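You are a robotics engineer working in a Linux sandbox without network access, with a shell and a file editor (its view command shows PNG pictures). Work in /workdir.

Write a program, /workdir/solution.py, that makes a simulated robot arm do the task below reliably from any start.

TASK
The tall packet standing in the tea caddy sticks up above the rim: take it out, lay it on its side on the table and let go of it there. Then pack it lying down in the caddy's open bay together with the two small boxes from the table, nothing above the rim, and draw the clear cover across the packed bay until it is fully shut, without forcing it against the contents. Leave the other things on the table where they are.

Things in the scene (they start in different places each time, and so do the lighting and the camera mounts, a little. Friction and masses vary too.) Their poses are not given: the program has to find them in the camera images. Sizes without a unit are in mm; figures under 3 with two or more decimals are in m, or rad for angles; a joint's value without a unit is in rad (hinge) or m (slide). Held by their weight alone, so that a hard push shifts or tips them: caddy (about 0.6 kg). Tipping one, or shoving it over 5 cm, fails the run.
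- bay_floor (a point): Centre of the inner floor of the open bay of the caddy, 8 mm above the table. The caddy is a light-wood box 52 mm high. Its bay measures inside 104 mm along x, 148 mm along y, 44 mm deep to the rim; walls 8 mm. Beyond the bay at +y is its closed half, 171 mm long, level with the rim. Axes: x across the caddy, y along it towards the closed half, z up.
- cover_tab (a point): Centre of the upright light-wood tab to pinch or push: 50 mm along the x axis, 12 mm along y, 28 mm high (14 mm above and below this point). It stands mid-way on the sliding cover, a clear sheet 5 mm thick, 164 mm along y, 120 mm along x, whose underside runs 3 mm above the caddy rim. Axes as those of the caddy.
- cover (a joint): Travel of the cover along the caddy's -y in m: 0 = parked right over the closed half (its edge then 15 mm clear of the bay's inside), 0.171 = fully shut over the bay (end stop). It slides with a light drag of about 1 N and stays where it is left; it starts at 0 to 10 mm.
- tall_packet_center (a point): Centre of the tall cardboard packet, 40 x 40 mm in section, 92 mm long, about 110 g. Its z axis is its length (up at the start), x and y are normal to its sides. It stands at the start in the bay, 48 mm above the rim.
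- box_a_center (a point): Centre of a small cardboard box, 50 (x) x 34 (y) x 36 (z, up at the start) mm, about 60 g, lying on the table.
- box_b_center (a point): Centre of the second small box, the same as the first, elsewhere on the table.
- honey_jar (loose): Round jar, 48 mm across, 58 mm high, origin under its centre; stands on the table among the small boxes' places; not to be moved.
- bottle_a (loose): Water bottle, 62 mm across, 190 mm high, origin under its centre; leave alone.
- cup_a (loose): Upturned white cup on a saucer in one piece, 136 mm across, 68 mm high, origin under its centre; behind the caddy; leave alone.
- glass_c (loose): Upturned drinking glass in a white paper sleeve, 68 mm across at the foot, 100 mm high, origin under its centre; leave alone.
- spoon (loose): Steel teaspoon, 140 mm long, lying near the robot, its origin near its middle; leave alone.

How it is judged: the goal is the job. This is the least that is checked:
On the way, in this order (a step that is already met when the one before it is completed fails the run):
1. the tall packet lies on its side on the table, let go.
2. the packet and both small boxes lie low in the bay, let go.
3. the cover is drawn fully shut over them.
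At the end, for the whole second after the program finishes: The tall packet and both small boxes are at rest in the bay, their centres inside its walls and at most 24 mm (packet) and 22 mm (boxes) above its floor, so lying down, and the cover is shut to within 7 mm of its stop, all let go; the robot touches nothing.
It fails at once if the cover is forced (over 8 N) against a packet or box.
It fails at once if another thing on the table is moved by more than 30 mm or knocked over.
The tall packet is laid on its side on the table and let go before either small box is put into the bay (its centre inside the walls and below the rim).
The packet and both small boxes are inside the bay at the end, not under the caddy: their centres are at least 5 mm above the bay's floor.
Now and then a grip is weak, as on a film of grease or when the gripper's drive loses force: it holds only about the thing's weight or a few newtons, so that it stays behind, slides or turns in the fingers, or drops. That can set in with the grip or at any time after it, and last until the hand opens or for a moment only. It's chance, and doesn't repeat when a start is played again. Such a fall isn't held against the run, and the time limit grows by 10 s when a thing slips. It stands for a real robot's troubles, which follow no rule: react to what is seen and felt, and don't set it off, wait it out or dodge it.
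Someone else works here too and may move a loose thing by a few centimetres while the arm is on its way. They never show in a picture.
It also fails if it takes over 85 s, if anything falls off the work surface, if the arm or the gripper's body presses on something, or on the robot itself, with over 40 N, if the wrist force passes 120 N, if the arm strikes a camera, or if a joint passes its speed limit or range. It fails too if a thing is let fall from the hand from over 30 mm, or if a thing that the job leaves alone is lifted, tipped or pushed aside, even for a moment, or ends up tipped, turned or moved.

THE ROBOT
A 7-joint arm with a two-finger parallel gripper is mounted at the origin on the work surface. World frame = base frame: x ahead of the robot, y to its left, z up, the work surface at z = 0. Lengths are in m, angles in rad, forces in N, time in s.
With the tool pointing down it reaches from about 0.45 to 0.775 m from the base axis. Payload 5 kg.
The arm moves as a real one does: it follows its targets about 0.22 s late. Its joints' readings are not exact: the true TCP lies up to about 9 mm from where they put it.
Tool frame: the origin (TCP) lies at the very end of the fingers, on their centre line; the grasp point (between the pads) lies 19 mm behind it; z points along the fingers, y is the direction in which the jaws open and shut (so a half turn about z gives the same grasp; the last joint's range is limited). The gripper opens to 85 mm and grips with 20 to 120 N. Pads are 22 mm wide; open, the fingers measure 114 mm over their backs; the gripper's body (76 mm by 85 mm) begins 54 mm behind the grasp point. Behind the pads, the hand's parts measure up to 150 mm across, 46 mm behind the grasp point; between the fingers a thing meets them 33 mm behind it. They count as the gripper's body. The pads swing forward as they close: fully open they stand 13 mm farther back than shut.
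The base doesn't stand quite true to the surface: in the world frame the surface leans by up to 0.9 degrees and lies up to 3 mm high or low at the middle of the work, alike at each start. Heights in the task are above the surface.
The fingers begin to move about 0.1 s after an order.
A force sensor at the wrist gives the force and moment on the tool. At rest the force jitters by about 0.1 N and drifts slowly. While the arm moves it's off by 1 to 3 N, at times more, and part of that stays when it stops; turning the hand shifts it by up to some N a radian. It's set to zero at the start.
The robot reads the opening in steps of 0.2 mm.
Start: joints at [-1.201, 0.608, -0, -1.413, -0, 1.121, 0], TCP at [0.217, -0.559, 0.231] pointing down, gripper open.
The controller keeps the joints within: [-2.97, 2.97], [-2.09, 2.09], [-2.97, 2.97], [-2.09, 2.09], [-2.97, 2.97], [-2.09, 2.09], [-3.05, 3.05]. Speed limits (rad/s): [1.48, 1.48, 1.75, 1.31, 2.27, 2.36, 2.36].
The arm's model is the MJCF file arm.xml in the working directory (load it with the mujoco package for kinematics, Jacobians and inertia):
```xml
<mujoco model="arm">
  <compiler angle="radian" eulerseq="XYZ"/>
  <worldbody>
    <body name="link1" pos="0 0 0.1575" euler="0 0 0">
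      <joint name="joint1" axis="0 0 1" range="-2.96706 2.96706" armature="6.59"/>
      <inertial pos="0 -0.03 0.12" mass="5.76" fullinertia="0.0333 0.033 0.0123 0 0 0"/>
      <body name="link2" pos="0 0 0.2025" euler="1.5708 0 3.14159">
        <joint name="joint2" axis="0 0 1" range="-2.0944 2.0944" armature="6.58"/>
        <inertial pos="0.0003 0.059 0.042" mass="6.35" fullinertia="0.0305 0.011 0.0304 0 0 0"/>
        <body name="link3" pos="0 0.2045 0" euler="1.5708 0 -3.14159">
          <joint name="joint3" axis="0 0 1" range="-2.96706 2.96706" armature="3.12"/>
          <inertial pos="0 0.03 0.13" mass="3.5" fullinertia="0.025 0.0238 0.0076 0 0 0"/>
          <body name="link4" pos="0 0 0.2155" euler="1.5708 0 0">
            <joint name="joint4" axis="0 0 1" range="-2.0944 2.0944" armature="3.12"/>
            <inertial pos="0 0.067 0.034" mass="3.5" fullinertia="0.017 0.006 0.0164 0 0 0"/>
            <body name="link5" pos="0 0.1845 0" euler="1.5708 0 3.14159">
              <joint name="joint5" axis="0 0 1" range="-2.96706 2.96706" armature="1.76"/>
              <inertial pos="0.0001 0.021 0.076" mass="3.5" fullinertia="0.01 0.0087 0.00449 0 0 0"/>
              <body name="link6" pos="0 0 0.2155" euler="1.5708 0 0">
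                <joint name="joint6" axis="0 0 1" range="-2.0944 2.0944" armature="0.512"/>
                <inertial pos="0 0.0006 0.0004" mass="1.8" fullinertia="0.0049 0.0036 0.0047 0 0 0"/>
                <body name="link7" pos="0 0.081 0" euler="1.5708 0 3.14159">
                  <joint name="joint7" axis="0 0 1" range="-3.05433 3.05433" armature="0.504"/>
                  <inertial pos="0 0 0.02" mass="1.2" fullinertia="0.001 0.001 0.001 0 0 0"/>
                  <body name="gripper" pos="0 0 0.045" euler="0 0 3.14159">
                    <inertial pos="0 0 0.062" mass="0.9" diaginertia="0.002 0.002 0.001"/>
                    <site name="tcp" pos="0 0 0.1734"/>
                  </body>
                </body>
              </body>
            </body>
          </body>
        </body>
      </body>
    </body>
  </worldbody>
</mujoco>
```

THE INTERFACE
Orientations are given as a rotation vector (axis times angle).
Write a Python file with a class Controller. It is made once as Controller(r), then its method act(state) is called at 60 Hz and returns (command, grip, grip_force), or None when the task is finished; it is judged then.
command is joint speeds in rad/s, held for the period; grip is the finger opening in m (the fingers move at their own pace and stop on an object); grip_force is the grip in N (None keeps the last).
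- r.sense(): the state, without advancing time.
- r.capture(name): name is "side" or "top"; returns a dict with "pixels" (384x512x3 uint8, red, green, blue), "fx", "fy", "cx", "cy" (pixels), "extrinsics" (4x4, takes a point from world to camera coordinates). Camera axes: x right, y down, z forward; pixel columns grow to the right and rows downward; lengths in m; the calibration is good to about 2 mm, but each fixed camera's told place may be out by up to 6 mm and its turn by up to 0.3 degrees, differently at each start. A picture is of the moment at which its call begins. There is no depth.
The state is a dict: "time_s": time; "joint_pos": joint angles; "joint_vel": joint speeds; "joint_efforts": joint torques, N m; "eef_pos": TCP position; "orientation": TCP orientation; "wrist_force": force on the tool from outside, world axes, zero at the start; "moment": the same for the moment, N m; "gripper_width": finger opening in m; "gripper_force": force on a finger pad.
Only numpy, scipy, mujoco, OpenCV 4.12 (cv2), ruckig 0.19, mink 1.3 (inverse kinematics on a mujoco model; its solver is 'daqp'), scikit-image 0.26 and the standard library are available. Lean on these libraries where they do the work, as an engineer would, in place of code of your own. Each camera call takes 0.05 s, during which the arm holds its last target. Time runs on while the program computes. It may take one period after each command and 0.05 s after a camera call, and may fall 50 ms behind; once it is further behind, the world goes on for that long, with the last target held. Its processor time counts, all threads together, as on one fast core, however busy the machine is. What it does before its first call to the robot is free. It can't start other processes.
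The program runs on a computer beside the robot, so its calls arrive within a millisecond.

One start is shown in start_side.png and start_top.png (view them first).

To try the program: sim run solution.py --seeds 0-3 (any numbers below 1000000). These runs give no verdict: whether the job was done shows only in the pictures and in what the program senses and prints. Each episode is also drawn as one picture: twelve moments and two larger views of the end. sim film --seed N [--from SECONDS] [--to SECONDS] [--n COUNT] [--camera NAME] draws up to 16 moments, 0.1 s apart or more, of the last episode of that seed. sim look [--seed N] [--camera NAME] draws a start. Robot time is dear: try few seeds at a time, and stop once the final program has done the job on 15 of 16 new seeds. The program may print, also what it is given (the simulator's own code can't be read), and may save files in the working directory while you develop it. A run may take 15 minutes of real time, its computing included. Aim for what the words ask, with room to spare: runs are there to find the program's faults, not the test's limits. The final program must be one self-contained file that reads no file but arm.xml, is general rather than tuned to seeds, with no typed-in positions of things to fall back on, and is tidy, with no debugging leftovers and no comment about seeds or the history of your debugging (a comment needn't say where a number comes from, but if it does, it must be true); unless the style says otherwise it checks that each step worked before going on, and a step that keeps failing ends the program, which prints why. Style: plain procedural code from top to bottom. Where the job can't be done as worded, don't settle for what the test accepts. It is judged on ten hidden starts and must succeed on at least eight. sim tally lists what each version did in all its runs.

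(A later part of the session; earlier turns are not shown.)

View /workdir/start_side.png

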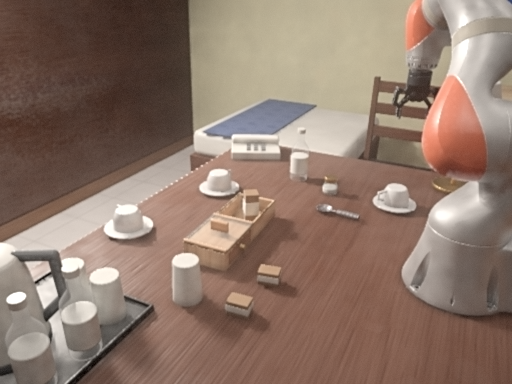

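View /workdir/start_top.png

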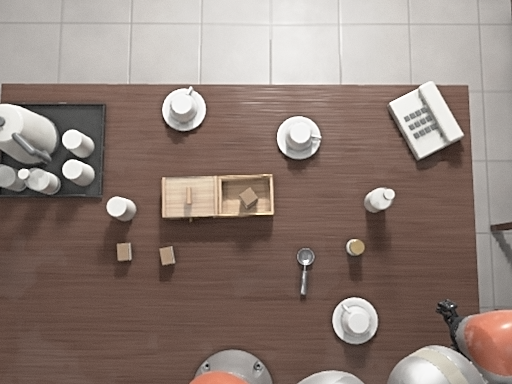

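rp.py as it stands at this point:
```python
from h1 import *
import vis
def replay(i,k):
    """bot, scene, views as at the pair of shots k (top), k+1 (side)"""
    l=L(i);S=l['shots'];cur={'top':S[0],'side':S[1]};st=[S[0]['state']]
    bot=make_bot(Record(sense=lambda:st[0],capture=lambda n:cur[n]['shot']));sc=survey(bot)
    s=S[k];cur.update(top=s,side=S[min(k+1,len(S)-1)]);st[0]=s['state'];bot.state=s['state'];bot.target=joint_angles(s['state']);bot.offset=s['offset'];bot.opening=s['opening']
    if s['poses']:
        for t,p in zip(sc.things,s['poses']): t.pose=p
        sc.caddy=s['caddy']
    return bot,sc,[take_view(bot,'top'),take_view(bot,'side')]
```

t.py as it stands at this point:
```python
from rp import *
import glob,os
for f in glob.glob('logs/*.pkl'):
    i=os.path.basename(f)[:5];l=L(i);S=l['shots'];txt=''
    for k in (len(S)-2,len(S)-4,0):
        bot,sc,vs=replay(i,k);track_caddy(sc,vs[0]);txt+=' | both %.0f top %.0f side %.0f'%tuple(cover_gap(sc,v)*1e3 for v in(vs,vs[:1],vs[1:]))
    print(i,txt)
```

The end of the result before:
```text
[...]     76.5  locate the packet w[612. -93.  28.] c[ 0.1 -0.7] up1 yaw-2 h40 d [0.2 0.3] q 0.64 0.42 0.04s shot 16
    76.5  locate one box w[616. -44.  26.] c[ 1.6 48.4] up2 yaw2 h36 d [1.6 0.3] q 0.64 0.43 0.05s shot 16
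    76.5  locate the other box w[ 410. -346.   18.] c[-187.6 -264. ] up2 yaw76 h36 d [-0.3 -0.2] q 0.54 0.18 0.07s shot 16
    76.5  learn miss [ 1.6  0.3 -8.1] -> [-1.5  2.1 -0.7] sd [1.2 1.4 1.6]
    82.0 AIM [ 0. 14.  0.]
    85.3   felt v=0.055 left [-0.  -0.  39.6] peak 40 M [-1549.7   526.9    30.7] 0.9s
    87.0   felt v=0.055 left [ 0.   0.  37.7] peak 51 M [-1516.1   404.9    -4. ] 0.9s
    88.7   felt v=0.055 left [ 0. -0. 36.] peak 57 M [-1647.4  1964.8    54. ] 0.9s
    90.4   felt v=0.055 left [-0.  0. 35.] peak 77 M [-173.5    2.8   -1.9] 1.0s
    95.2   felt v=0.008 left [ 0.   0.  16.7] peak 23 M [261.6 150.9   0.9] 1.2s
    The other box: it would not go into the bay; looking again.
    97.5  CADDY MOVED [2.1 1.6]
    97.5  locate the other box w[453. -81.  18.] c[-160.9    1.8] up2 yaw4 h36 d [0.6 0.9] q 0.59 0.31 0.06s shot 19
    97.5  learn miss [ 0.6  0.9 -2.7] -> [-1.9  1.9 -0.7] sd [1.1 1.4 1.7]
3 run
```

```bash
cd /workdir; cat > t.py <<'E'
from rp import *
import subprocess
ids=[l.split()[2] for l in open('out.txt') if 'survey' in l]
for i in ids:
    l=L(i);S=l['states'];t=np.array([s[0]['time_s'] for s in S]);c=l['shots'][-1]['caddy'][:3,:3]
    for tt,e in l['ev']:
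        if e[0]=='AIM': print(i,e)
        if e[0].startswith('  felt') and (e[0].endswith('055') and e[2][2]>20):
            a=np.searchsorted(t,tt);b=np.searchsorted(t,tt-float(e[-1][:-1]));F=np.array([s[0]['wrist_force']-S[b][0]['wrist_force'] for s in S[b:a]]);M=np.array([s[0]['moment']-S[b][0]['moment'] for s in S[b:a]])
            k=np.argmax(F[:,2]>4);p=F[:,2].argmax();txt=''
            for j in (k,p):
                txt+=' F'+str((F[j]@c).round(1))
                for lev in (.1734+.019,): txt+=' r'+str((np.cross(UP,M[j]-np.cross(-lev*UP,F[j]))@c/F[j,2]*1e3)[:2].round())
            print('   ',txt)
    T=t[-1];rows=[(s[0]['wrist_force'],s[0]['moment']) for s in S if T-8<s[0]['time_s']<T-2]
    if 'gap' in str(l['ev'][-1]): F,M=map(np.array,zip(*rows));print('lever',np.polyfit(F[:,1],M[:,0],1),np.polyfit(M[:,0],F[:,1],1))
E
python t.py
```

```text
190ff ('AIM', array([9., 0., 0.]))
190ff ('AIM', array([ 0., 13.,  0.]))
190ff ('AIM', array([ 0., 14.,  0.]))
     F[ -4.7 -10.   32.2] r[ 6. -2.] F[ -4.7 -10.7  43.6] r[-4. 10.]
     F[-4.2 -6.  26.7] r[ 15. -11.] F[ -6.  -12.9  50.9] r[-10.   5.]
     F[-5.9 -7.4 41.9] r[-4. -3.] F[-16.6 -11.   61. ] r[8. 7.]
     F[-0.4 -0.9  4.8] r[24. 15.] F[-18.3  -9.9  79. ] r[-5.  3.]
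lever [0.125 0.13 ] [ 4.979 -0.412]
ea259 ('AIM', array([9., 0., 0.]))
     F[-2.5 -0.   5.1] r[38.  1.] F[-5.2  1.1 12.8] r[24. -2.]
     F[-4.6 -0.2  8.1] r[36. 13.] F[-4.1  0.6 13.7] r[21.  5.]
     F[-5.2 -0.1 12.7] r[33. 16.] F[-3.9  0.5 15.6] r[11.  9.]
     F[-5.5  1.2 14.8] r[27. -1.] F[-5.   1.1 15.8] r[26.  3.]
ea259 ('AIM', array([ 0., 13.,  0.]))
     F[-1.2  0.2  6.9] r[ 36. -54.] F[-5.3 -8.7 42.1] r[-5. -1.]
     F[-4.1 -2.6 22.8] r[ 26. -19.] F[-13.6  -5.9  50.3] r[-1.  8.]
     F[-2.5 -1.1 19.1] r[ 5. 17.] F[-7.4 -1.7 32.2] r[-9. 10.]
     F[-2.4 -1.6 18.6] r[ 6. 25.] F[-6.4 -1.6 29.4] r[-5. 26.]
43ba6 ('AIM', array([-9.,  0.,  0.]))
     F[ 2.8 -0.  10.1] r[-23.   2.] F[ 3.3  0.5 11.4] r[-34.  -9.]
     F[2.5 0.4 7.8] r[-29.   4.] F[ 4.4  0.6 12.2] r[-40.   7.]
     F[ 2.9 -0.1 12.4] r[-27.  14.] F[ 3.8  0.9 14. ] r[-31.   4.]
     F[ 0.2 -0.4  4.7] r[13. 26.] F[ 3.5  0.1 14.9] r[-18.  14.]
43ba6 ('AIM', array([ 0., 13.,  0.]))
     F[-6.9 -9.3 33.8] r[11. 12.] F[ -1.  -12.   37.8] r[-9. 14.]
     F[-1.4 -0.7 10.7] r[ 25. -18.] F[ -3.9 -10.9  47.3] r[-5.  6.]
     F[-1.8 -1.9 15.1] r[ 7. 22.] F[-8.  -2.  33.8] r[-1. 11.]
     F[-3.8 -0.2 25.2] r[ 4. 10.] F[-6.8 -0.3 35. ] r[-9. 16.]
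43ba6 ('AIM', array([ 0., 14.,  0.]))
     F[-3.2 -6.6 21.1] r[  8. -14.] F[-3.8 -9.2 38.5] r[-5.  3.]
     F[-3.1 -4.9 23.6] r[ 11. -25.] F[ -6.8 -12.   49.2] r[-2.  2.]
     F[-8.6 -7.9 44.8] r[-5. -5.] F[-10.8  -9.4  54.8] r[-6.  5.]
     F[-0.6 -0.2  5. ] r[ 28. -25.] F[-17.1  -9.4  74.2] r[-9.  2.]
```

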